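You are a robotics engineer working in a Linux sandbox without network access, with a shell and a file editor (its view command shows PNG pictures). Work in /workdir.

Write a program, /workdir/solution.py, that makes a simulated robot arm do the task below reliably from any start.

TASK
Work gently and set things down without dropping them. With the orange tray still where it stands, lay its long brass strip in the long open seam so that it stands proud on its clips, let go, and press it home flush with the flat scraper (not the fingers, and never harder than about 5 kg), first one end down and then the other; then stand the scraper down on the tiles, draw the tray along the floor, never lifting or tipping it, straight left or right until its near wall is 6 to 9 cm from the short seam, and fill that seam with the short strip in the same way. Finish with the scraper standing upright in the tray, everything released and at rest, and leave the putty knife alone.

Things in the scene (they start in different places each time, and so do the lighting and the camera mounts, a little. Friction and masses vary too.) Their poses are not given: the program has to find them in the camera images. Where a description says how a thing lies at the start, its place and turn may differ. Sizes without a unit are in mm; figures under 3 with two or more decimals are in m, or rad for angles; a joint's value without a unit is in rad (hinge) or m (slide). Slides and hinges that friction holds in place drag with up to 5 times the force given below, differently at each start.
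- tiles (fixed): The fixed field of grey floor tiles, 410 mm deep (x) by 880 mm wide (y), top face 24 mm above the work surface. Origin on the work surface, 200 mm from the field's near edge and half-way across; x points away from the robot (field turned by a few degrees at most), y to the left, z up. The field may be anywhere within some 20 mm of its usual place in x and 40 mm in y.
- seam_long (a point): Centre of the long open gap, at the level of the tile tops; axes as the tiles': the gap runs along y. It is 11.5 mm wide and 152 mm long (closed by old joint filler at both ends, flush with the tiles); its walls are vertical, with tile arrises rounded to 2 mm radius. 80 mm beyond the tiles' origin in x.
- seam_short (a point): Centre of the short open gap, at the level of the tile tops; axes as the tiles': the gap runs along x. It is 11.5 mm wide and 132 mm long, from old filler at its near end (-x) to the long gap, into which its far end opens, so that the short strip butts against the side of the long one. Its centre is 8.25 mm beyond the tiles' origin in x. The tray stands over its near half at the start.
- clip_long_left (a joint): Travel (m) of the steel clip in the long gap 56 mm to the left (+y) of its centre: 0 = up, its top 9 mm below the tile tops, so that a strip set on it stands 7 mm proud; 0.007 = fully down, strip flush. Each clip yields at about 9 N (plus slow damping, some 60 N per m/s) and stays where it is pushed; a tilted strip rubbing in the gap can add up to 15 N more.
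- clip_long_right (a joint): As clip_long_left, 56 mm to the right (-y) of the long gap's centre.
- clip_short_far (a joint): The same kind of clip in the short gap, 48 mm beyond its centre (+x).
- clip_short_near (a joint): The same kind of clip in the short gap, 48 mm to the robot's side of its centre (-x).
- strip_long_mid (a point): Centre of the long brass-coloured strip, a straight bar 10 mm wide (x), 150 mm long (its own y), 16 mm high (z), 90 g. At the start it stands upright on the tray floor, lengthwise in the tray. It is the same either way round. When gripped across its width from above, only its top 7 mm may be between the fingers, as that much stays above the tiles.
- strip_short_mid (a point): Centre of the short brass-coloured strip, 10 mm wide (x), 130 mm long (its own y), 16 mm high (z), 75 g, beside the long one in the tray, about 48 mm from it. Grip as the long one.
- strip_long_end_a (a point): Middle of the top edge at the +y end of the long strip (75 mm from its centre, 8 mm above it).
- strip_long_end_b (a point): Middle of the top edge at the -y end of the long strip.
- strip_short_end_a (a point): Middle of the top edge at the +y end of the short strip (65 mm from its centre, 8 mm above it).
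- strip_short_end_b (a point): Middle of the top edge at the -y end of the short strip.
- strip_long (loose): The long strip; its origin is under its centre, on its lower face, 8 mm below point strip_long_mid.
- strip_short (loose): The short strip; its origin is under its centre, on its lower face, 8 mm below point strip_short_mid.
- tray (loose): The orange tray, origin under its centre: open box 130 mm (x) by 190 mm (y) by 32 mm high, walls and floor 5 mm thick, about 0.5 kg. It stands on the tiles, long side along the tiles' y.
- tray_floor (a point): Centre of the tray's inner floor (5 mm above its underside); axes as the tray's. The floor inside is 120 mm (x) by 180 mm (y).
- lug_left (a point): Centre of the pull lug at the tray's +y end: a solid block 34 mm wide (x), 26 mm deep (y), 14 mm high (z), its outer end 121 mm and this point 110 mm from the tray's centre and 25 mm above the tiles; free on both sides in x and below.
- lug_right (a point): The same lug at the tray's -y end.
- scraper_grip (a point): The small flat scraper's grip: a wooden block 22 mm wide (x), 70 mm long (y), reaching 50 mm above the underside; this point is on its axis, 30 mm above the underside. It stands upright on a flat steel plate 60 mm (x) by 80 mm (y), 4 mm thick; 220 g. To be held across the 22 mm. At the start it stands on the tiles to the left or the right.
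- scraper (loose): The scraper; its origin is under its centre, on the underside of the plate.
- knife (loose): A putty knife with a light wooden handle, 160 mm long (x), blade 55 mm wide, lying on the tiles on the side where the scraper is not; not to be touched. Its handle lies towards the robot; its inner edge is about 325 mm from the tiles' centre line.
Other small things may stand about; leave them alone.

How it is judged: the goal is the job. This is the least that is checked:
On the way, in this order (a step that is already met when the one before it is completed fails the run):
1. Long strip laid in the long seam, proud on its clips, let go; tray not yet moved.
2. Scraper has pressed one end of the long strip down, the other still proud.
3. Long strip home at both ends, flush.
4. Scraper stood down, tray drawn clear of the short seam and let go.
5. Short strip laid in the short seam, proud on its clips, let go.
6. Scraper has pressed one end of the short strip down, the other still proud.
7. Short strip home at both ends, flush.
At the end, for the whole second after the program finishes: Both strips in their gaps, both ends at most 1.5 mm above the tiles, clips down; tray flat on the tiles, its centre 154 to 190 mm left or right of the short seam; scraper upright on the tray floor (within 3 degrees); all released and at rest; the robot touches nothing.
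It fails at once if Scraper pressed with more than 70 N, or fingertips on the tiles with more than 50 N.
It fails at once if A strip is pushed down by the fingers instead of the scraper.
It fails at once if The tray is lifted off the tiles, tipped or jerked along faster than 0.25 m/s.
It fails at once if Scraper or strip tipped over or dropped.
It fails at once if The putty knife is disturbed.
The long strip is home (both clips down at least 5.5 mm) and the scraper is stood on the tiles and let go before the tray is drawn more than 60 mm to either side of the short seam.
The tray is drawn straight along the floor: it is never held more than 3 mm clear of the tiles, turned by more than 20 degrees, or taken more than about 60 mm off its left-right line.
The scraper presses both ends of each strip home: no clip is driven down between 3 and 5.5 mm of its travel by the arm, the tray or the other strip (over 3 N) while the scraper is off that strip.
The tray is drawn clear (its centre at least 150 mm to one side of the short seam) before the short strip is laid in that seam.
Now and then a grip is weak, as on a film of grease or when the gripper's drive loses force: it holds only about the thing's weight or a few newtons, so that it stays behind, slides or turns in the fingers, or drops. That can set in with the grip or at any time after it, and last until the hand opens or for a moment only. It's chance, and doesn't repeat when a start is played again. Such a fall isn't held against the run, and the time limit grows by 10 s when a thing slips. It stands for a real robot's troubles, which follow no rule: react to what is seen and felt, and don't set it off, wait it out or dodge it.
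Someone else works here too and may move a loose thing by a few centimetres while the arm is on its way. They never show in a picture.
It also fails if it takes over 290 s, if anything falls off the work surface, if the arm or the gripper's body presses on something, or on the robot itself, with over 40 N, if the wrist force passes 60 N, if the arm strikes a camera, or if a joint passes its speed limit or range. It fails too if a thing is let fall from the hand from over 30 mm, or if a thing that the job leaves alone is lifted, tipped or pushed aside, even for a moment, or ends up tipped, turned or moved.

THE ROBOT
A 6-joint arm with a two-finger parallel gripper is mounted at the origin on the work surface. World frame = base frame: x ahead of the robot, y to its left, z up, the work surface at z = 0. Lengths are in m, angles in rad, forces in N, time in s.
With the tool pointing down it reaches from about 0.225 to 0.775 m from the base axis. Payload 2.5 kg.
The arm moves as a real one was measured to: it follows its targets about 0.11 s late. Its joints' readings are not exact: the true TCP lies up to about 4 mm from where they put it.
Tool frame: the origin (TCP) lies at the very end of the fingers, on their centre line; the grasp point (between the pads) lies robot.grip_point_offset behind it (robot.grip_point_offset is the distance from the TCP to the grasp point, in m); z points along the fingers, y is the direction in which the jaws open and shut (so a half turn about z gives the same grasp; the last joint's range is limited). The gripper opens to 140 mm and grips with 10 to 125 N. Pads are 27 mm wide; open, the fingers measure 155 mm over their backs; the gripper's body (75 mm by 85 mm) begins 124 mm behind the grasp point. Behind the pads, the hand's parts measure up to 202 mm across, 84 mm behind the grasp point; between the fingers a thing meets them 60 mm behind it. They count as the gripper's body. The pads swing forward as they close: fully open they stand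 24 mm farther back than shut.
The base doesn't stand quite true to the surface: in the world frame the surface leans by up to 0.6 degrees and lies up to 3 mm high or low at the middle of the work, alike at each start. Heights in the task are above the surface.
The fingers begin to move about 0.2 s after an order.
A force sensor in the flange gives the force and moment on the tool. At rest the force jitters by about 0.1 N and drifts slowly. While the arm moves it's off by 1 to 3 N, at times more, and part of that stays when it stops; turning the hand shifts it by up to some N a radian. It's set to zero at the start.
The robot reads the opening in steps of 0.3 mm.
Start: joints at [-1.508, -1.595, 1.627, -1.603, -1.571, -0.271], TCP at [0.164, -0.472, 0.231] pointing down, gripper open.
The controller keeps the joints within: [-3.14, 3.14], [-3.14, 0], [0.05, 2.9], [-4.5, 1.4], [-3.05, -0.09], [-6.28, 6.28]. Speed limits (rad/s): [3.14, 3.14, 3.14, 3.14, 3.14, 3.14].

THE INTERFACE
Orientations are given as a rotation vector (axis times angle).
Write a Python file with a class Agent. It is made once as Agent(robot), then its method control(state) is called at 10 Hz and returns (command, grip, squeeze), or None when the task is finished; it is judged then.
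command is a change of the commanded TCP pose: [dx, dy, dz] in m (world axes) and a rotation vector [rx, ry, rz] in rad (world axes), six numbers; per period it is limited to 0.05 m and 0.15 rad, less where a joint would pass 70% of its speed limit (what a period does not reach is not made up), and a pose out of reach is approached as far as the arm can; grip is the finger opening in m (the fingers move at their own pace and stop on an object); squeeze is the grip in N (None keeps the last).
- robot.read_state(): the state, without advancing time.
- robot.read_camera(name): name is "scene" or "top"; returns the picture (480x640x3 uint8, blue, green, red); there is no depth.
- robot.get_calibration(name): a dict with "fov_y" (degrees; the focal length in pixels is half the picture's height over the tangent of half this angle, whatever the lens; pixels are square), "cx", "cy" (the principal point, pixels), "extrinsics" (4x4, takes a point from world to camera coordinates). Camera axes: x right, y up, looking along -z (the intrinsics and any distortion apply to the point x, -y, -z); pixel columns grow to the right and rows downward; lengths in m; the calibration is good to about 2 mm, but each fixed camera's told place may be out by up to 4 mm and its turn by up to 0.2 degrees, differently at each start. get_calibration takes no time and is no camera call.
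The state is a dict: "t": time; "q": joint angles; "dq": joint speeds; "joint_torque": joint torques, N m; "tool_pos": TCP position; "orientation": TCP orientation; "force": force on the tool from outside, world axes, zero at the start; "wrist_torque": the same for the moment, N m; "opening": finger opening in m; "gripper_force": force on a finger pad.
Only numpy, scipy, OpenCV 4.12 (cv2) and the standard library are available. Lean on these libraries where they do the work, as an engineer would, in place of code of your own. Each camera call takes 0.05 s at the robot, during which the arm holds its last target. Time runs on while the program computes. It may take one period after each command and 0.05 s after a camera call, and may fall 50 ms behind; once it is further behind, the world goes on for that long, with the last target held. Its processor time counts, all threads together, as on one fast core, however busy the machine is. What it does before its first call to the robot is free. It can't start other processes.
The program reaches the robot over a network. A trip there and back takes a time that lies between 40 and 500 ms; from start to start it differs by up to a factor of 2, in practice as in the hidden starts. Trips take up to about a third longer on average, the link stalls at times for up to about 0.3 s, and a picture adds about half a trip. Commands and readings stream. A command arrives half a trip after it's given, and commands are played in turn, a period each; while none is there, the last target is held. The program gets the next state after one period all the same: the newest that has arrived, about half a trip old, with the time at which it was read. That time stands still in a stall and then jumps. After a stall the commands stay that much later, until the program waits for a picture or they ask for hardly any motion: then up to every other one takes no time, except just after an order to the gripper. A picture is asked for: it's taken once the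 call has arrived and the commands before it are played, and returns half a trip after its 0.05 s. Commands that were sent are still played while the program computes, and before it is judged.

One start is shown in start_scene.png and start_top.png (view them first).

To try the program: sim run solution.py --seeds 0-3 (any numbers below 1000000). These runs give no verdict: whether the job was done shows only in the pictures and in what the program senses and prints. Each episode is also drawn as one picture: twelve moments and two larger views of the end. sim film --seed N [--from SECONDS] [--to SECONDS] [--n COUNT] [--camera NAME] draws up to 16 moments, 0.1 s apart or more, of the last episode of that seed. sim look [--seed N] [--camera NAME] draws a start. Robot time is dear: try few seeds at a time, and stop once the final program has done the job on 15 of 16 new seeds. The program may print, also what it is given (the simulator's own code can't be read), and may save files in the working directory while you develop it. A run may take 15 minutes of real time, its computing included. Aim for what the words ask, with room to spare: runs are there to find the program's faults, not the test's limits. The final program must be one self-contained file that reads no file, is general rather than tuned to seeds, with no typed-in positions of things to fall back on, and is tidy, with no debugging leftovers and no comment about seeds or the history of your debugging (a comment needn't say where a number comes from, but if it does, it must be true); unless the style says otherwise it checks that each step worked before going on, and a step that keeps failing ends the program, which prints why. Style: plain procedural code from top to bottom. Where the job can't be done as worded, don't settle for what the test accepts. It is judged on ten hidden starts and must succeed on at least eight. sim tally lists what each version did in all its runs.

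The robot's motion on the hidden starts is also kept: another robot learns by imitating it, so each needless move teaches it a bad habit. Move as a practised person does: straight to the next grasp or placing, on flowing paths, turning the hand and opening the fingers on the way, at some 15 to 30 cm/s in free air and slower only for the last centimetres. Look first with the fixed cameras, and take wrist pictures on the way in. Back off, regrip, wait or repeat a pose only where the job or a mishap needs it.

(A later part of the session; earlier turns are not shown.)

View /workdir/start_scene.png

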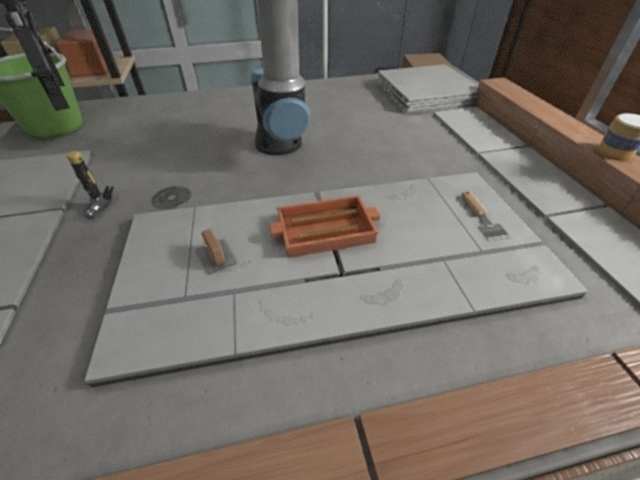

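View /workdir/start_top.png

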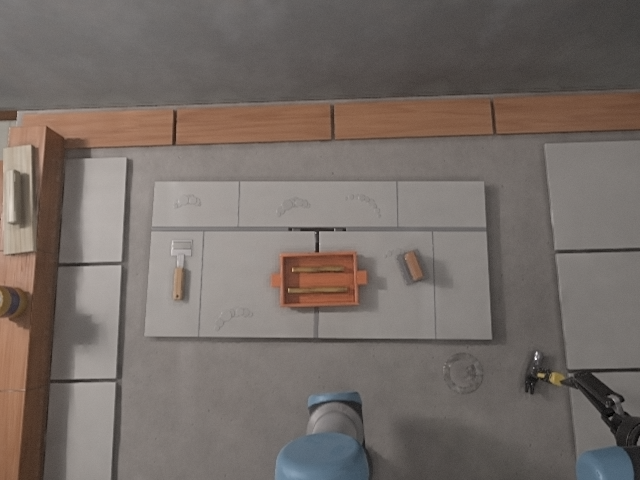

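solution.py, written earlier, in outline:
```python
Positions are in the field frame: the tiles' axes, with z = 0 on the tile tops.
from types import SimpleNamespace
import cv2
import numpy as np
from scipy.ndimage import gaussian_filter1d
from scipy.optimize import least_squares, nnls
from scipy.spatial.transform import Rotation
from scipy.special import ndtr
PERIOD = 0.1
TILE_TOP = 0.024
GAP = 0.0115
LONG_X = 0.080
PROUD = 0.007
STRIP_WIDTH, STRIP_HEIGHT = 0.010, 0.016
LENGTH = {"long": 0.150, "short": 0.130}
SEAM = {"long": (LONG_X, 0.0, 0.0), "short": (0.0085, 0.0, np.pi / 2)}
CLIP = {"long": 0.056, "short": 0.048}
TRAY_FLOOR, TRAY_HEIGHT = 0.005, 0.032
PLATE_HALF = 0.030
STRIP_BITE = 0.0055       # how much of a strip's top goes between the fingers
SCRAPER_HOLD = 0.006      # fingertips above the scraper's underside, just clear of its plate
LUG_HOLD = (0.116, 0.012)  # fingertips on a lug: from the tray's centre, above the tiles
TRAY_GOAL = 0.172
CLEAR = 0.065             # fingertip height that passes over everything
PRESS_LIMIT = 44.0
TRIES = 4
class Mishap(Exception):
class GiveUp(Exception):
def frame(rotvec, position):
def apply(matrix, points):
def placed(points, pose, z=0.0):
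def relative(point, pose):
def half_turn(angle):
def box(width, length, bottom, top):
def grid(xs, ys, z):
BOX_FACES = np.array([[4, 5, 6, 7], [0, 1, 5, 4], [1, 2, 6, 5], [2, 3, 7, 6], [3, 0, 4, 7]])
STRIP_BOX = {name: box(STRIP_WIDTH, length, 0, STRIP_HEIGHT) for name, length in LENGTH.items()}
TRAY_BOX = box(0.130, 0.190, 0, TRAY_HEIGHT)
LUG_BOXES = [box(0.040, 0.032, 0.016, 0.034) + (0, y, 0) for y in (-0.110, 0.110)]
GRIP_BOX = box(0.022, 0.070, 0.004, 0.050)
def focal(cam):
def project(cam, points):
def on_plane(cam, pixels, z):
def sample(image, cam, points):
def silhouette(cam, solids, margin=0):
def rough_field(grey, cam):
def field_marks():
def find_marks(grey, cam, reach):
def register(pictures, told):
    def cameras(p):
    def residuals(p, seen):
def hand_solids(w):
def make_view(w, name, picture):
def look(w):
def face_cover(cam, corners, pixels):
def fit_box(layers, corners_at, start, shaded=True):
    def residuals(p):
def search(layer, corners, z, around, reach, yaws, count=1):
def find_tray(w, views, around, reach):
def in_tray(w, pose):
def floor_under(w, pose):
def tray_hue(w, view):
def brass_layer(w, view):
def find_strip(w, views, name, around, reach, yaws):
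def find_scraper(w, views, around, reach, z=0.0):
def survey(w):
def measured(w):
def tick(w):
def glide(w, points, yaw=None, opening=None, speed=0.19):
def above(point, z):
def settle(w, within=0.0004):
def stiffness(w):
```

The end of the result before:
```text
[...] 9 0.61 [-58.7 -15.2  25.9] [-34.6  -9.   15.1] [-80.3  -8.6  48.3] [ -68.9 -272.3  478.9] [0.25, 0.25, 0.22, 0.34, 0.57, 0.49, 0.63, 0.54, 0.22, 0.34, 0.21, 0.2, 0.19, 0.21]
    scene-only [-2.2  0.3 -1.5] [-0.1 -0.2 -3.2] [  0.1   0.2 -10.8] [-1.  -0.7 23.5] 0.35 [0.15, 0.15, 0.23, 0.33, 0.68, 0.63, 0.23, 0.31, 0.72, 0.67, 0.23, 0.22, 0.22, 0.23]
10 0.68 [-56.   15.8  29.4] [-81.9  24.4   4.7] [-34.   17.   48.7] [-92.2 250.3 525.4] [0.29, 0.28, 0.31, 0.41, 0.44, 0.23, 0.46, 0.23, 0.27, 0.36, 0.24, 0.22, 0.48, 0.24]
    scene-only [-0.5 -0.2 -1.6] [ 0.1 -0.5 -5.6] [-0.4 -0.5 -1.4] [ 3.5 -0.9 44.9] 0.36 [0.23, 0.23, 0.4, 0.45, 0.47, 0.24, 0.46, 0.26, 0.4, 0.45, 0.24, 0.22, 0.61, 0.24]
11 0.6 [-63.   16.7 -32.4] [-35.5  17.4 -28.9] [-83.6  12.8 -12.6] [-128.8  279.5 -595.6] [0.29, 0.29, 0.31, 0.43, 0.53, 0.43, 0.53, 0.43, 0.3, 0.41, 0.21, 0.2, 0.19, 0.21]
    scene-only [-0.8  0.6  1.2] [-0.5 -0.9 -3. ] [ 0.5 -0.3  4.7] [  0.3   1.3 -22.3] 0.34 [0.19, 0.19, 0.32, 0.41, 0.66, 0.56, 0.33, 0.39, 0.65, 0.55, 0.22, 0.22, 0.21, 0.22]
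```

```bash
cd /workdir; mkdir -p runs; cat > dev_tail.py <<'E'

# ---- development only
import pickle, sys, traceback
np.set_printoptions(suppress=True, linewidth=200, precision=2)
LOG = []; PICS = []
_tick = tick
def stack():
    f = sys._getframe(2); n = []
    while f and f.f_code.co_name not in ('job', 'control'):
        n.append(f.f_code.co_name); f = f.f_back
    return '/'.join(n[::-1])
def tick(w):
    LOG.append(dict(w.state, cmd=w.pos.copy(), yaw=w.yaw, meas=measured(w), tag=stack(), grip=w.opening, held=w.held, offset=w.offset.copy()))
    yield from _tick(w)
_mv = make_view
def make_view(w, name, picture):
    PICS.append(dict(name=name, pic=picture, tag=stack(), i=len(LOG), w={k: (v.copy() if hasattr(v, 'copy') else v) for k, v in vars(w).items() if k not in ('robot', 'sent_turn')}))
    return _mv(w, name, picture)
def spy(name, scale=1000):
    f = globals()[name]
    def g(w, *a, **k):
        r = f(w, *a, **k); print('%.1f' % w.state['t'], name, [x for x in a if isinstance(x, str)], np.array(r) * scale); return r
    globals()[name] = g
def gspy(name):
    f = globals()[name]
    def g(w, *a, **k):
        n = len(LOG); r = yield from f(w, *a, **k)
        fz = [l['force'][2] for l in LOG[n:]] or [0]
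        print('%.1f' % w.state['t'], name, np.array(r if r is not None else np.nan) * 1000, 'at', measured(w) * 1000, 'F %.1f' % (max(fz) - fz[0]), 'n', len(fz)); return r
    globals()[name] = g
for n in SPY: spy(n)
for n in GSPY: gspy(n)
_mi = Mishap.__init__
def mi(s, *a): _mi(s, *a); print('   MISHAP', '%.1f' % LOG[-1]['t'] if LOG else 0, a)
Mishap.__init__ = mi
if PROBE:
    _release = release
    def release(w, opening):
        if w.held and 'strip' in w.held:
            p0 = w.pos.copy(); c = p0 + (0, 0, 0.0015); res = []
            for d in ((1, 0, 0), (-1, 0, 0), (0, 1, 0), (0, -1, 0)):
                d = np.array(d); yield from glide(w, [c]); yield from settle(w, 0.0001); yield from tick(w)
                t0 = w.state['wrist_torque'].copy(); dw = w.field[:3, :3] @ d; S = []
                for i in range(25):
                    w.pos = w.pos + d * 0.00015; yield from tick(w)
                    f = abs(np.cross(w.state['wrist_torque'] - t0, (0, 0, 1)) @ dw) / 0.26
                    S.append(((measured(w) - c) @ d * 1000, f))
                    if f > 1.2: break
                res.append(S[-1][0])
            yield from glide(w, [c]); yield from glide(w, [p0]); yield from settle(w)
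            print('PROBE', np.array(res), 'strip-minus-seam x %.2f y %.2f' % ((res[1] - res[0]) / 2, (res[3] - res[2]) / 2))
        yield from _release(w, opening)
_Agent = Agent
class Agent(_Agent):
    def control(s, state):
        try: r = _Agent.control(s, state)
        except Exception: traceback.print_exc(file=sys.stdout); r = None
        if r is None:
            k = '%d_%d' % (s.world.field[0, 3] * 1000, s.world.field[1, 3] * 1000)
            pickle.dump(dict(log=LOG, pics=PICS), open('/workdir/runs/%s.pkl' % k, 'wb')); print('saved', k, 'offset', s.world.offset * 1000)
        return r
E
cat > mk.sh <<'E'
#!/bin/bash
(cat solution.py; echo "PROBE=${1:-0}; SPY=${SPY:-['find_tray','find_strip','find_scraper','held_strip_error']}; GSPY=${GSPY:-['touch','press_end']}"; cat dev_tail.py) > dev.py
E
chmod +x mk.sh; ./mk.sh 1; sim run dev.py --seeds 0,2,3
```

```text
seed 0: ran (62.07 s, 0.61 s of it while the program computed)
  peaks (forces smoothed over 0.04 s; joint_speed as a share of its limit): {'wrist_N': 36.62, 'joint_speed': 0.57}
  printed:
    0.0 find_tray [] [-54.33  16.31  21.19]
    0.0 find_strip ['long'] [-75.44   8.01 -15.1 ]
    0.0 find_strip ['short'] [-30.39  23.74  -7.59]
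    0.0 find_scraper [] [   58.03  -243.61 -1047.84]
    4.2 find_strip ['long'] [-75.29   8.56 -16.96]
    9.9 touch 0.4827006158201509 at [-75.41   8.     0.48] F 0.8 n 51
    13.2 held_strip_error ['long'] [ 1.15 -1.6 ]
    16.1 touch nan at [78.8   2.18  3.26] F 1.7 n 27
    17.4 touch 1.3116497094202697 at [78.91  2.19  1.31] F 2.0 n 13
    PROBE [ 0.19  0.46  0.64 -0.45] strip-minus-seam x 0.13 y -0.55
    29.7 find_scraper [] [   54.31  -245.66 -1052.25]
    37.6 press_end nan at [ 81.59 -88.42   5.57] F 38.8 n 49
    43.5 press_end nan at [81.6  15.92  5.31] F 39.6 n 48
    46.2 touch 5.515656807415308 at [ 84.81 135.01   5.52] F 0.0 n 15
    49.1 find_tray [] [-56.23  16.35  21.92]
    54.7 find_strip ['short'] [ -29.33 -164.34   -3.1 ]
    58.9 held_strip_error ['short'] [-3.21 -0.21]
    60.6 touch 9.048462520340046 at [11.85  0.18  9.05] F 1.8 n 14
    Stopped: blocked.
    saved 556_-64 offset [ 0.    0.   -4.52]
seed 2: ran (86.73 s, 1.28 s of it while the program computed)
  peaks (forces smoothed over 0.04 s; joint_speed as a share of its limit): {'wrist_N': 36.14, 'joint_speed': 0.56}
  printed:
    0.0 find_tray [] [-57.35   9.19 -37.16]
    0.0 find_strip ['long'] [-80.57  14.7  -57.51]
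    0.0 find_strip ['short'] [-34.18  11.17 -24.02]
    0.0 find_scraper [] [   2.51 -266.57 -411.38]
    4.5 find_strip ['long'] [-80.1   14.98 -55.11]
    8.5 touch 2.5533805622878596 at [-80.55  14.69   2.55] F 2.0 n 33
    11.7 held_strip_error ['long'] [1.73 0.24]
    14.1 touch nan at [78.18 -0.22  3.21] F 0.0 n 22
    15.3 touch 0.8494829088726971 at [78.38 -0.26  0.85] F 2.5 n 12
    PROBE [0.83 0.57 1.93 0.28] strip-minus-seam x -0.13 y -0.83
    28.1 find_scraper [] [   1.13 -268.62 -427.08]
    34.2 press_end nan at [ 81.53 -88.42   4.99] F 33.5 n 26
    37.4 press_end nan at [81.23 16.17  4.85] F 20.9 n 21
    40.2 touch 4.677863422200004 at [ 84.89 135.     4.68] F 0.5 n 16
    43.0 find_tray [] [-58.97   9.31 -36.6 ]
    48.4 find_strip ['short'] [ -32.96 -169.5   -39.66]
    52.4 held_strip_error ['short'] [-1.69  0.84]
    55.3 touch nan at [10.12 -0.83  3.08] F 0.1 n 27
    56.7 touch 0.8500639675252898 at [10.24 -0.85  0.85] F 1.7 n 14
    PROBE [0.27 3.34 0.74 0.83] strip-minus-seam x 1.54 y 0.05
    67.0 find_scraper [] [   80.52   135.15 -1582.27]
    75.3 press_end nan at [90.13 -0.3   6.55] F 39.2 n 47
    81.1 press_end nan at [ 1.88 -0.29  7.02] F 37.2 n 47
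    83.4 touch 13.3806141848203 at [ -57.44 -171.98   13.38] F 0.0 n 7
    saved 571_-38 offset [ 0.    0.   -2.45]
seed 3: ran (60.83 s, 1.52 s of it while the program computed)
  peaks (forces smoothed over 0.04 s; joint_speed as a share of its limit): {'wrist_N': 36.26, 'joint_speed': 0.54}
  printed:
    0.0 find_tray [] [-63.3   -3.03 -30.25]
    0.0 find_strip ['long'] [-87.08   1.43 -27.86]
    0.0 find_strip ['short'] [-37.52  -6.2    1.94]
    0.0 find_scraper [] [   72.71   258.95 -1548.03]
    4.9 find_strip ['long'] [-87.36   0.73 -24.  ]
    9.7 touch 2.133189651614624 at [-87.03   1.42   2.13] F 2.0 n 41
    13.0 held_strip_error ['long'] [ 0.84 -0.29]
    15.5 touch nan at [79.08  0.3   3.06] F 0.7 n 23
    16.7 touch 0.8187986255920382 at [79.2   0.29  0.82] F 2.4 n 12
    PROBE [1.07 0.58 1.85 0.36] strip-minus-seam x -0.24 y -0.75
    29.0 find_scraper [] [  70.93  259.83 1475.65]
    29.6 find_scraper [] [   71.44   259.48 -1649.7 ]
    37.4 press_end nan at [81.66 88.32  5.88] F 36.3 n 47
    43.2 press_end nan at [ 81.71 -16.56   5.89] F 36.8 n 47
    45.5 touch 6.347028500770734 at [  85.04 -134.99    6.35] F 0.0 n 11
    48.3 find_tray [] [-64.97  -2.65 -26.33]
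    53.6 find_strip ['short'] [-37.6  168.48   1.  ]
    57.7 held_strip_error ['short'] [-1.04 -0.96]
    59.3 touch 8.905090217580566 at [9.69 0.94 8.91] F 1.7 n 14
    Stopped: blocked.
    saved 586_31 offset [ 0.    0.   -2.87]
seed 0 drawn, picture: /workdir/pics/film_17_0.png
seed 2 drawn, picture: /workdir/pics/film_17_2.png
seed 3 drawn, picture: /workdir/pics/film_17_3.png
3 run
```

```bash
cd /workdir; cat > lg.py <<'E'
import pickle,sys,numpy as np
np.set_printoptions(suppress=True,linewidth=200,precision=2)
d=pickle.load(open('runs/%s.pkl'%sys.argv[1],'rb'));a,b=map(float,sys.argv[2:4]);st=int(sys.argv[4]) if len(sys.argv)>4 else 1
for l in [l for l in d['log'] if a<=l['t']<=b][::st]:
    print('%.2f'%l['t'],l['tag'].split('/',1)[-1][-18:],'z %.2f'%(l['cmd'][2]*1e3),l['meas']*1000,l['force'].round(1),l['wrist_torque'],'%.1f %.0f'%(l['opening']*1000,l['gripper_force']))
E
python3 lg.py 556_-64 9.6 11.2; echo; python3 lg.py 556_-64 33 43 2; echo;  python3 lg.py 571_-38 32 37.6 2; echo; python3 lg.py 571_-38 71 84 3;echo; python3 lg.py 556_-64 60 61
python3 - <<'E'
from solution import *
import pickle,glob
rows=[]
for f in sorted(glob.glob('runs/*.pkl')):
    d=pickle.load(open(f,'rb'));r=[]
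    for p in d['pics']:
        if 'held_strip' in p['tag']:
            u,v=project(p['w']['cams']['scene'],[.07,0,0]).astype(int)
            r.append(cv2.resize(p['pic'][v-35:v+20,u-52:u+52],None,fx=8,fy=8,interpolation=cv2.INTER_CUBIC))
    rows.append(np.hstack(r))
cv2.imwrite('pics/a.png',np.vstack(rows))
E
```

View /workdir/pics/a.png

View /workdir/pics/film_17_2.png

```text
9.61 strip/g/touch/sink z 0.12 [-75.44   8.02   0.9 ] [ 2.  -1.   0.3] [-0.06 -0.04 -0.  ] 29.8 0
9.69 strip/g/touch/sink z -0.03 [-75.45   8.02   0.76] [ 2.  -0.8  0.2] [-0.06 -0.04 -0.  ] 29.8 0
9.80 strip/g/touch/sink z -0.20 [-75.44   8.01   0.59] [ 1.8 -0.9  0.1] [-0.06 -0.05 -0.01] 29.8 0
9.91 pick_strip/glide z 7.62 [-75.41   8.     5.  ] [ 0.2 -0.8  4.7] [ 0.14  0.51 -0.01] 30.2 2
10.00 pick_strip/glide z 12.87 [-75.35   7.99   4.96] [-1.4 -0.2  9.7] [ 0.39  1.25 -0.02] 30.2 5
10.11 pick_strip/glide z 15.50 [-75.31   7.99   4.93] [-3.3  0.7 13.6] [ 0.57  1.78 -0.01] 30.2 6
10.20 pick_strip/grasp z 15.50 [-75.45   8.03   5.17] [ 1.7 -1.4 -0.4] [-0.08 -0.07 -0.02] 30.2 0
10.29 pick_strip/grasp z 15.50 [-75.54   8.03   7.38] [ 2.  -1.6 -0.4] [-0.07 -0.05 -0.01] 29.8 0
10.41 pick_strip/grasp z 15.50 [-75.39   7.98  12.36] [ 1.3 -0.3  0. ] [-0.04 -0.04 -0.  ] 29.8 0
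10.51 pick_strip/grasp z 15.50 [-75.33   7.98  14.93] [ 1.8 -0.2 -0.1] [-0.03 -0.04  0.01] 29.8 0
10.60 pick_strip/grasp z 15.50 [-75.38   8.    15.44] [ 2.1 -0.3 -0.1] [-0.04 -0.04  0.  ] 29.8 0
10.71 pick_strip/grasp z 15.50 [-75.42   8.01  15.51] [ 0.1  0.5 11. ] [0.38 0.49 0.02] 8.1 24
10.79 glide z 18.84 [-75.29   7.98  15.64] [ 1.6 -0.4  1.7] [-0.   -0.07  0.01] 7.8 31
10.90 glide z 27.64 [-75.28   7.98  15.65] [ 1.8 -0.2  2. ] [-0.01 -0.07  0.  ] 7.8 31
11.00 glide z 38.73 [-75.28   7.98  15.65] [ 2.  -0.3  1.5] [-0.01 -0.07  0.01] 7.8 31
11.11 glide z 48.12 [-75.56   8.05  16.12] [ 1.1 -0.8 -1.9] [-0.04 -0.01 -0.  ] 7.8 31

33.06 g/press_end/sink z 15.00 [ 79.71 -87.96  16.71] [ 2.8 -7.8 -2.9] [-0.29 -0.09  0.06] 20.3 78
33.27 g/press_end/sink z 13.00 [ 79.77 -87.91  15.68] [ 3.4 -8.1 -2.5] [-0.3  -0.09  0.05] 20.3 78
33.47 g/press_end/sink z 11.73 [ 79.81 -87.92  14.85] [ 2.9 -7.9 -2.1] [-0.29 -0.11  0.04] 20.3 78
33.67 g/press_end/sink z 9.84 [ 79.81 -87.94  12.96] [ 2.8 -8.4  1.9] [-0.22  0.1   0.07] 20.3 79
33.87 g/press_end/sink z 9.36 [ 80.28 -88.09  12.48] [ 0.5 -7.4  8.9] [0.15 0.75 0.12] 20.3 80
34.06 g/press_end/sink z 7.89 [ 80.44 -88.17  11.01] [ 2.  -8.3  9.6] [0.01 0.41 0.11] 20.3 80
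34.27 g/press_end/sink z 7.18 [ 80.54 -88.21  10.3 ] [ 2.  -8.2 10. ] [-0.01  0.33  0.1 ] 20.3 80
34.45 g/press_end/sink z 6.04 [ 80.62 -88.25   9.16] [ 2.1 -9.  10.4] [-0.07  0.2   0.09] 20.3 80
34.67 g/press_end/sink z 5.16 [ 80.68 -88.27   8.29] [ 2.8 -8.3 11.4] [-0.05  0.13  0.08] 20.3 80
34.85 g/press_end/sink z 4.22 [ 80.72 -88.27   7.34] [ 2.8 -8.4 11.2] [-0.06  0.07  0.06] 20.3 80
35.07 g/press_end/sink z 3.23 [ 80.76 -88.26   6.35] [ 2.9 -8.4 11. ] [-0.    0.01  0.07] 20.3 80
35.26 g/press_end/sink z 2.75 [ 80.93 -88.27   5.87] [ 1.  -7.  18.8] [0.43 0.85 0.04] 20.3 81
35.46 g/press_end/sink z 2.56 [ 81.23 -88.29   5.68] [-2.2 -4.8 28. ] [0.84 1.81 0.07] 20.3 82
35.67 g/press_end/sink z 2.49 [ 81.48 -88.38   5.61] [-2.6 -5.  31.9] [0.91 2.06 0.09] 20.3 82
35.87 g/press_end/sink z 2.46 [ 81.52 -88.39   5.58] [-3.7 -4.4 34. ] [1.06 2.42 0.07] 20.3 82
36.06 g/press_end/sink z 2.45 [ 81.55 -88.39   5.58] [-3.2 -4.6 34.1] [1.01 2.26 0.1 ] 20.3 82
36.27 g/press_end/sink z 2.45 [ 81.59 -88.41   5.57] [-3.6 -4.6 34.8] [1.05 2.35 0.11] 20.3 83
36.47 g/press_end/sink z 2.44 [ 81.6  -88.41   5.57] [-3.4 -4.6 34.7] [1.05 2.36 0.1 ] 20.3 83
36.66 g/press_end/sink z 2.44 [ 81.59 -88.41   5.57] [-3.5 -4.8 34.8] [1.05 2.38 0.1 ] 20.3 83
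36.87 g/press_end/sink z 2.44 [ 81.59 -88.42   5.57] [-3.8 -4.7 34.7] [1.05 2.38 0.1 ] 20.3 83
37.07 g/press_end/sink z 2.44 [ 81.59 -88.42   5.57] [-3.4 -4.5 34.9] [1.05 2.38 0.09] 20.3 83
37.27 g/press_end/sink z 2.44 [ 81.59 -88.42   5.57] [-3.5 -4.6 34.8] [1.06 2.39 0.1 ] 20.3 83
37.45 g/press_end/sink z 2.44 [ 81.59 -88.41   5.57] [-3.7 -4.4 34.5] [1.06 2.38 0.1 ] 20.3 83
37.66 glide z 12.99 [ 81.59 -88.42   5.57] [-3.6 -4.9 34.8] [1.06 2.37 0.1 ] 20.3 83
37.87 glide z 20.00 [ 81.52 -88.39   5.72] [ 1.5 -7.  22.5] [0.32 0.7  0.08] 20.3 81
38.07 glide z 20.00 [ 79.73 -87.21  11.41] [ 2.7 -8.2 -3.4] [-0.43 -0.07  0.05] 20.3 78
38.27 glide z 20.00 [ 79.95 -72.08  19.29] [ 3.5 -8.6 -3.7] [-0.47 -0.1   0.06] 20.3 78
38.46 glide z 18.35 [ 79.92 -39.66  19.69] [ 3.2 -8.5 -2.4] [-0.32 -0.07  0.05] 20.3 78
38.67 g/press_end/settle z 16.00 [79.87 -2.94 19.71] [ 2.9 -6.6 -4.1] [-0.12 -0.1   0.05] 20.3 78
38.86 g/press_end/settle z 16.00 [79.85 14.32 18.42] [ 3.  -7.3 -2.5] [-0.14 -0.11  0.05] 20.3 78
39.06 g/press_end/sink z 14.00 [79.73 16.06 15.76] [ 3.3 -7.6 -2.8] [-0.28 -0.09  0.05] 20.3 78
39.26 g/press_end/sink z 12.59 [79.8  16.04 15.63] [ 3.3 -7.3 -2.7] [-0.28 -0.09  0.05] 20.3 78
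39.47 g/press_end/sink z 10.84 [79.78 16.05 13.88] [ 3.  -7.6 -2.6] [-0.29 -0.1   0.06] 20.3 78
39.66 g/press_end/sink z 9.46 [79.86 16.05 12.49] [ 2.8 -7.1  0.5] [-0.17  0.02  0.06] 20.3 79
39.86 g/press_end/sink z 8.54 [80.24 16.05 11.57] [ 1.3 -6.5  7. ] [0.23 0.5  0.1 ] 20.3 79
40.06 g/press_end/sink z 7.11 [80.31 16.14 10.15] [ 2.1 -6.3  5.9] [0.36 0.24 0.1 ] 20.3 79
40.27 g/press_end/sink z 6.14 [80.34 16.2   9.17] [ 1.8 -6.2  6.6] [0.51 0.23 0.07] 20.3 79
40.47 g/press_end/sink z 4.80 [80.37 16.27  7.84] [ 2.7 -5.3  6.7] [0.62 0.13 0.08] 20.3 79
40.66 g/press_end/sink z 3.84 [80.4  16.29  6.87] [ 3.  -5.4  7.5] [0.72 0.12 0.08] 20.3 79
40.85 g/press_end/sink z 2.87 [80.55 16.28  5.91] [ 1.2 -4.2 11.6] [0.66 0.46 0.05] 20.3 80
41.07 g/press_end/sink z 2.48 [80.96 16.15  5.51] [-0.4 -4.  21.1] [0.64 1.23 0.03] 20.3 81
41.27 g/press_end/sink z 2.35 [81.31 16.01  5.38] [-3.1 -3.8 29.8] [0.73 2.2  0.06] 20.3 82
41.46 g/press_end/sink z 2.30 [81.49 15.95  5.33] [-4.2 -4.  33. ] [0.79 2.56 0.05] 20.3 82
41.67 g/press_end/sink z 2.28 [81.5  15.95  5.32] [-4.9 -3.6 34.8] [0.85 2.87 0.05] 20.3 83
41.86 g/press_end/sink z 2.27 [81.5  15.95  5.31] [-5.8 -3.7 35.5] [0.87 2.96 0.05] 20.3 83
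42.05 g/press_end/sink z 2.27 [81.59 15.92  5.31] [-4.3 -3.8 34.7] [0.78 2.65 0.07] 20.3 83
42.25 g/press_end/sink z 2.27 [81.59 15.92  5.31] [-4.4 -4.  34.7] [0.8  2.69 0.08] 20.3 83
42.47 g/press_end/sink z 2.27 [81.6  15.92  5.31] [-4.5 -3.8 35.1] [0.78 2.69 0.06] 20.3 83
42.65 g/press_end/sink z 2.27 [81.59 15.92  5.31] [-4.7 -4.2 34.9] [0.78 2.68 0.06] 20.3 83
42.87 g/press_end/sink z 2.27 [81.59 15.92  5.31] [-4.2 -3.8 35. ] [0.8  2.69 0.06] 20.3 83

32.01 g/press_end/sink z 15.00 [ 79.81 -88.02  16.98] [-2.6 -0.2 -2.8] [-0.01  0.    0.03] 20.3 78
32.20 g/press_end/sink z 13.00 [ 79.81 -87.93  15.73] [-2.5 -0.5 -2.4] [-0.03 -0.    0.04] 20.3 78
32.41 g/press_end/sink z 11.00 [ 79.83 -87.94  14.09] [-2.5 -1.  -2.3] [-0.03  0.01  0.04] 20.3 78
32.60 g/press_end/sink z 9.22 [ 79.86 -87.97  12.23] [-3.6 -1.5  3.2] [-0.03  0.27  0.06] 20.3 78
32.81 g/press_end/sink z 8.05 [ 80.35 -88.13  11.26] [-4.8 -0.6  9. ] [0.27 0.8  0.09] 20.3 79
33.01 g/press_end/sink z 6.65 [ 80.47 -88.26   9.86] [-3.9 -1.6  9.9] [0.11 0.53 0.09] 20.3 79
33.21 g/press_end/sink z 5.40 [ 80.65 -88.33   8.61] [-3.5 -1.8 10.5] [0.06 0.34 0.07] 20.3 79
33.40 g/press_end/sink z 4.27 [ 80.73 -88.35   7.48] [-3.6 -1.8 11.2] [0.04 0.24 0.06] 20.3 79
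33.61 g/press_end/sink z 3.03 [ 80.8  -88.35   6.25] [-3.1 -1.5 11.8] [0.07 0.14 0.06] 20.3 79
33.81 g/press_end/sink z 2.16 [ 80.97 -88.34   5.37] [-3.9 -0.3 18.3] [0.4  0.79 0.03] 20.3 80
34.01 g/press_end/sink z 1.87 [ 81.31 -88.36   5.08] [-6.6  1.5 28.2] [0.82 1.82 0.02] 20.3 81
34.20 glide z 5.07 [ 81.53 -88.42   4.99] [-7.2  1.7 32. ] [0.87 2.16 0.05] 20.3 82
34.41 glide z 18.80 [ 81.55 -88.42   5.04] [-5.6  1.  27.4] [0.62 1.59 0.05] 20.3 81
34.61 glide z 20.00 [ 79.74 -87.58   9.92] [-2.7 -1.  -3.1] [-0.17  0.02  0.02] 20.3 78
34.81 glide z 20.00 [ 79.99 -74.51  19.1 ] [-1.6 -2.3 -1.7] [-0.21  0.02  0.04] 20.3 78
35.01 glide z 20.00 [ 79.95 -41.54  19.74] [-3.1 -0.6 -3.3] [-0.04  0.01  0.03] 20.3 78
35.21 glide z 16.00 [79.92 -5.56 19.77] [-1.5  0.3 -2.7] [ 0.12 -0.    0.04] 20.3 78
35.41 g/press_end/settle z 16.00 [79.88 13.97 18.62] [-2.7  0.1 -2. ] [ 0.15 -0.01  0.04] 20.3 78
35.61 g/press_end/sink z 14.00 [79.76 16.05 15.83] [-2.  -1.3 -2.5] [-0.02 -0.01  0.03] 20.3 78
35.81 g/press_end/sink z 12.00 [79.84 16.03 15.07] [-1.6 -0.9 -1.9] [-0.02  0.    0.03] 20.3 78
36.00 g/press_end/sink z 10.03 [79.82 16.03 13.19] [-1.5 -0.3 -2. ] [-0.02  0.01  0.02] 20.3 78
36.21 g/press_end/sink z 8.31 [80.08 16.01 11.46] [-3.4 -0.2  5.2] [0.19 0.38 0.08] 20.3 79
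36.41 g/press_end/sink z 7.16 [80.57 16.02 10.31] [-4.2 -0.2  9.6] [0.53 0.42 0.08] 20.3 79
36.61 g/press_end/sink z 5.83 [80.57 16.14  8.98] [-3.7  0.2  9.6] [0.72 0.39 0.08] 20.3 79
36.81 g/press_end/sink z 4.47 [80.6  16.22  7.63] [-3.3  1.1 10.4] [0.89 0.35 0.05] 20.3 79
37.01 g/press_end/sink z 3.24 [80.64 16.28  6.39] [-3.   1.5 10.7] [1.01 0.32 0.06] 20.3 79
37.21 g/press_end/sink z 2.19 [80.8  16.28  5.35] [-4.1  2.4 15.2] [0.97 0.72 0.04] 20.3 80
37.41 glide z 5.05 [81.23 16.17  4.85] [-5.6  3.4 24.3] [0.88 1.32 0.  ] 20.3 81
37.59 glide z 17.38 [81.51 16.09  4.72] [-5.7  3.1 27.7] [ 0.8   1.6  -0.01] 20.3 81

71.04 g/press_end/sink z 13.00 [88.29  0.04 15.73] [-0.4 -1.1 -1.5] [-0.02  0.04  0.01] 20.0 78
71.35 g/press_end/sink z 10.51 [88.59 -0.01 13.74] [-2.7 -0.1  9.5] [0.21 1.13 0.  ] 20.0 79
71.65 g/press_end/sink z 8.37 [88.93 -0.06 11.61] [-1.8  0.1 10.4] [ 0.17  0.74 -0.  ] 20.0 79
71.95 g/press_end/sink z 6.51 [89.08 -0.09  9.75] [-1.9 -0.3 12.3] [0.16 0.83 0.  ] 20.0 80
72.25 g/press_end/sink z 4.69 [89.08 -0.14  7.92] [-1.5 -0.2 13.9] [0.11 0.98 0.01] 20.0 80
72.55 g/press_end/sink z 3.53 [89.45 -0.25  6.76] [-4.3  0.1 23.8] [0.33 1.83 0.05] 20.0 81
72.84 g/press_end/sink z 3.35 [90.05 -0.3   6.59] [-6.4  0.4 34.5] [0.71 2.68 0.07] 20.0 82
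73.14 g/press_end/sink z 3.32 [90.1  -0.3   6.55] [-7.2  0.8 36.4] [0.77 2.97 0.06] 20.0 82
73.45 g/press_end/sink z 3.32 [90.14 -0.3   6.56] [-6.8  0.7 36.5] [0.78 2.94 0.06] 20.0 82
73.75 g/press_end/sink z 3.32 [90.13 -0.3   6.55] [-7.1  0.8 36.6] [0.78 2.93 0.06] 20.0 82
74.05 g/press_end/sink z 3.32 [90.13 -0.3   6.55] [-6.9  0.8 36.9] [0.78 2.94 0.05] 20.0 82
74.35 g/press_end/sink z 3.32 [90.14 -0.3   6.56] [-7.2  0.7 36.8] [0.78 2.94 0.05] 20.0 82
74.65 g/press_end/sink z 3.32 [90.13 -0.3   6.55] [-6.9  1.  36.6] [0.77 2.93 0.06] 20.0 82
74.94 g/press_end/sink z 3.32 [90.13 -0.3   6.55] [-6.8  0.6 36.6] [0.78 2.93 0.05] 20.0 82
75.24 g/press_end/sink z 3.31 [90.13 -0.3   6.55] [-7.   0.7 36.7] [0.79 2.94 0.06] 20.0 82
75.55 glide z 18.59 [90.1  -0.29  6.61] [-5.6  0.5 33. ] [0.68 2.4  0.06] 20.0 82
75.85 glide z 20.00 [85.39  0.02 15.63] [ 0.5 -1.  -2.2] [-0.01 -0.12  0.03] 20.0 78
76.15 glide z 20.00 [50.31 -0.03 19.8 ] [ 0.7 -0.4 -3.2] [-0.02  0.01  0.  ] 20.0 78
76.44 g/press_end/settle z 16.00 [ 9.06  0.03 19.86] [-0.8 -0.1 -2.1] [-0.01  0.21  0.  ] 20.0 78
76.74 g/press_end/sink z 14.00 [ 0.32  0.05 15.96] [-0.3 -0.5 -2.5] [-0.03  0.03  0.01] 20.0 78
77.05 g/press_end/sink z 11.81 [ 0.33  0.04 14.24] [-0.4 -0.6  0.2] [0.03 0.2  0.01] 20.0 78
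77.35 g/press_end/sink z 10.49 [ 0.9  -0.1  12.92] [-2.  -0.4 10.4] [0.17 0.99 0.  ] 20.0 80
77.65 g/press_end/sink z 9.02 [ 0.87 -0.11 11.46] [-1.7 -0.4 11. ] [0.17 1.06 0.01] 20.0 80
77.95 g/press_end/sink z 7.49 [ 0.85 -0.11  9.92] [-2.3 -0.1 10.7] [0.16 1.14 0.01] 20.0 80
78.16 g/press_end/sink z 6.38 [ 0.81 -0.12  8.81] [-3.1 -0.4 10.9] [0.17 1.3  0.02] 20.0 80
78.55 g/press_end/sink z 4.95 [ 0.93 -0.18  7.38] [-3.5 -0.8 15. ] [0.24 1.71 0.05] 20.0 80
78.84 g/press_end/sink z 4.65 [ 1.58 -0.28  7.08] [-6.4 -0.1 29.9] [0.77 2.86 0.07] 20.0 82
79.15 g/press_end/sink z 4.60 [ 1.86 -0.3   7.03] [-7.  -0.  33.7] [0.9  3.04 0.06] 20.0 82
79.45 g/press_end/sink z 4.58 [ 1.87 -0.3   7.02] [-7.4  0.6 34.8] [0.96 3.2  0.07] 20.0 82
79.74 g/press_end/sink z 4.58 [ 1.87 -0.3   7.01] [-7.6  0.5 34.9] [0.96 3.23 0.06] 20.0 82
80.04 g/press_end/sink z 4.58 [ 1.88 -0.29  7.02] [-7.2  0.7 34.9] [0.95 3.25 0.06] 20.0 82
80.35 g/press_end/sink z 4.58 [ 1.88 -0.3   7.02] [-7.2  0.6 35.1] [0.96 3.24 0.05] 20.0 82
80.65 g/press_end/sink z 4.58 [ 1.88 -0.3   7.01] [-7.6  0.3 35.1] [0.95 3.26 0.08] 20.0 82
80.95 g/press_end/sink z 4.58 [ 1.88 -0.3   7.02] [-7.4  0.3 35. ] [0.96 3.24 0.06] 20.0 82
81.24 glide z 17.86 [ 1.88 -0.3   7.02] [-7.3  0.2 35.2] [0.96 3.24 0.07] 20.0 82
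81.55 glide z 49.08 [ 0.15  0.03 11.16] [ 0.5 -0.5 -4.4] [-0.01  0.05  0.  ] 20.0 78
81.85 glide z 50.00 [-2.64 -9.43 43.08] [ 0.1 -0.1 -2.4] [ 0.09 -0.01  0.  ] 20.0 78
82.15 glide z 50.00 [-20.94 -64.09  49.81] [-0.2 -0.8 -1.9] [ 0.02 -0.01 -0.  ] 20.0 78
82.45 glide z 26.79 [ -44.58 -134.34   49.84] [-0.9 -1.9 -2.2] [-0.08  0.04  0.02] 20.0 78
82.75 g/touch/settle z 14.00 [ -56.74 -170.36   34.84] [-0.8 -1.  -1.9] [-0.13  0.05  0.01] 20.0 78
83.05 g/touch/sink z 13.48 [ -57.66 -171.82   14.25] [-0.4 -0.6 -2.8] [-0.01  0.02  0.  ] 20.0 78
83.35 g/touch/sink z 12.86 [ -57.49 -171.91   13.62] [-0.8 -0.1 -2.5] [-0.02  0.01  0.  ] 20.0 78
83.65 release/release z 13.38 [ -57.3  -172.06   13.27] [-3.   0.7  6.5] [0.53 0.89 0.04] 20.0 79
83.95 glide z 17.06 [ -57.36 -172.     13.38] [-1.3 -0.3 -0.5] [-0.03  0.01 -0.01] 44.4 0

60.09 g/touch/sink z 9.39 [11.66  0.23 10.49] [ 4.1 -8.2 -1.1] [-0.3  -0.11  0.06] 7.8 31
60.20 g/touch/sink z 8.92 [11.65  0.23 10.01] [ 3.8 -7.5 -0.7] [-0.3  -0.11  0.05] 7.8 31
60.29 g/touch/sink z 8.68 [11.69  0.22  9.77] [ 3.1 -7.6  0.3] [-0.28 -0.08  0.05] 7.8 31
60.38 g/touch/sink z 8.54 [11.74  0.22  9.63] [ 3.  -7.7  0.3] [-0.27 -0.08  0.05] 7.8 31
60.50 g/touch/sink z 8.23 [11.79  0.2   9.32] [ 2.8 -7.5  1.4] [-0.28 -0.06  0.05] 7.8 31
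```

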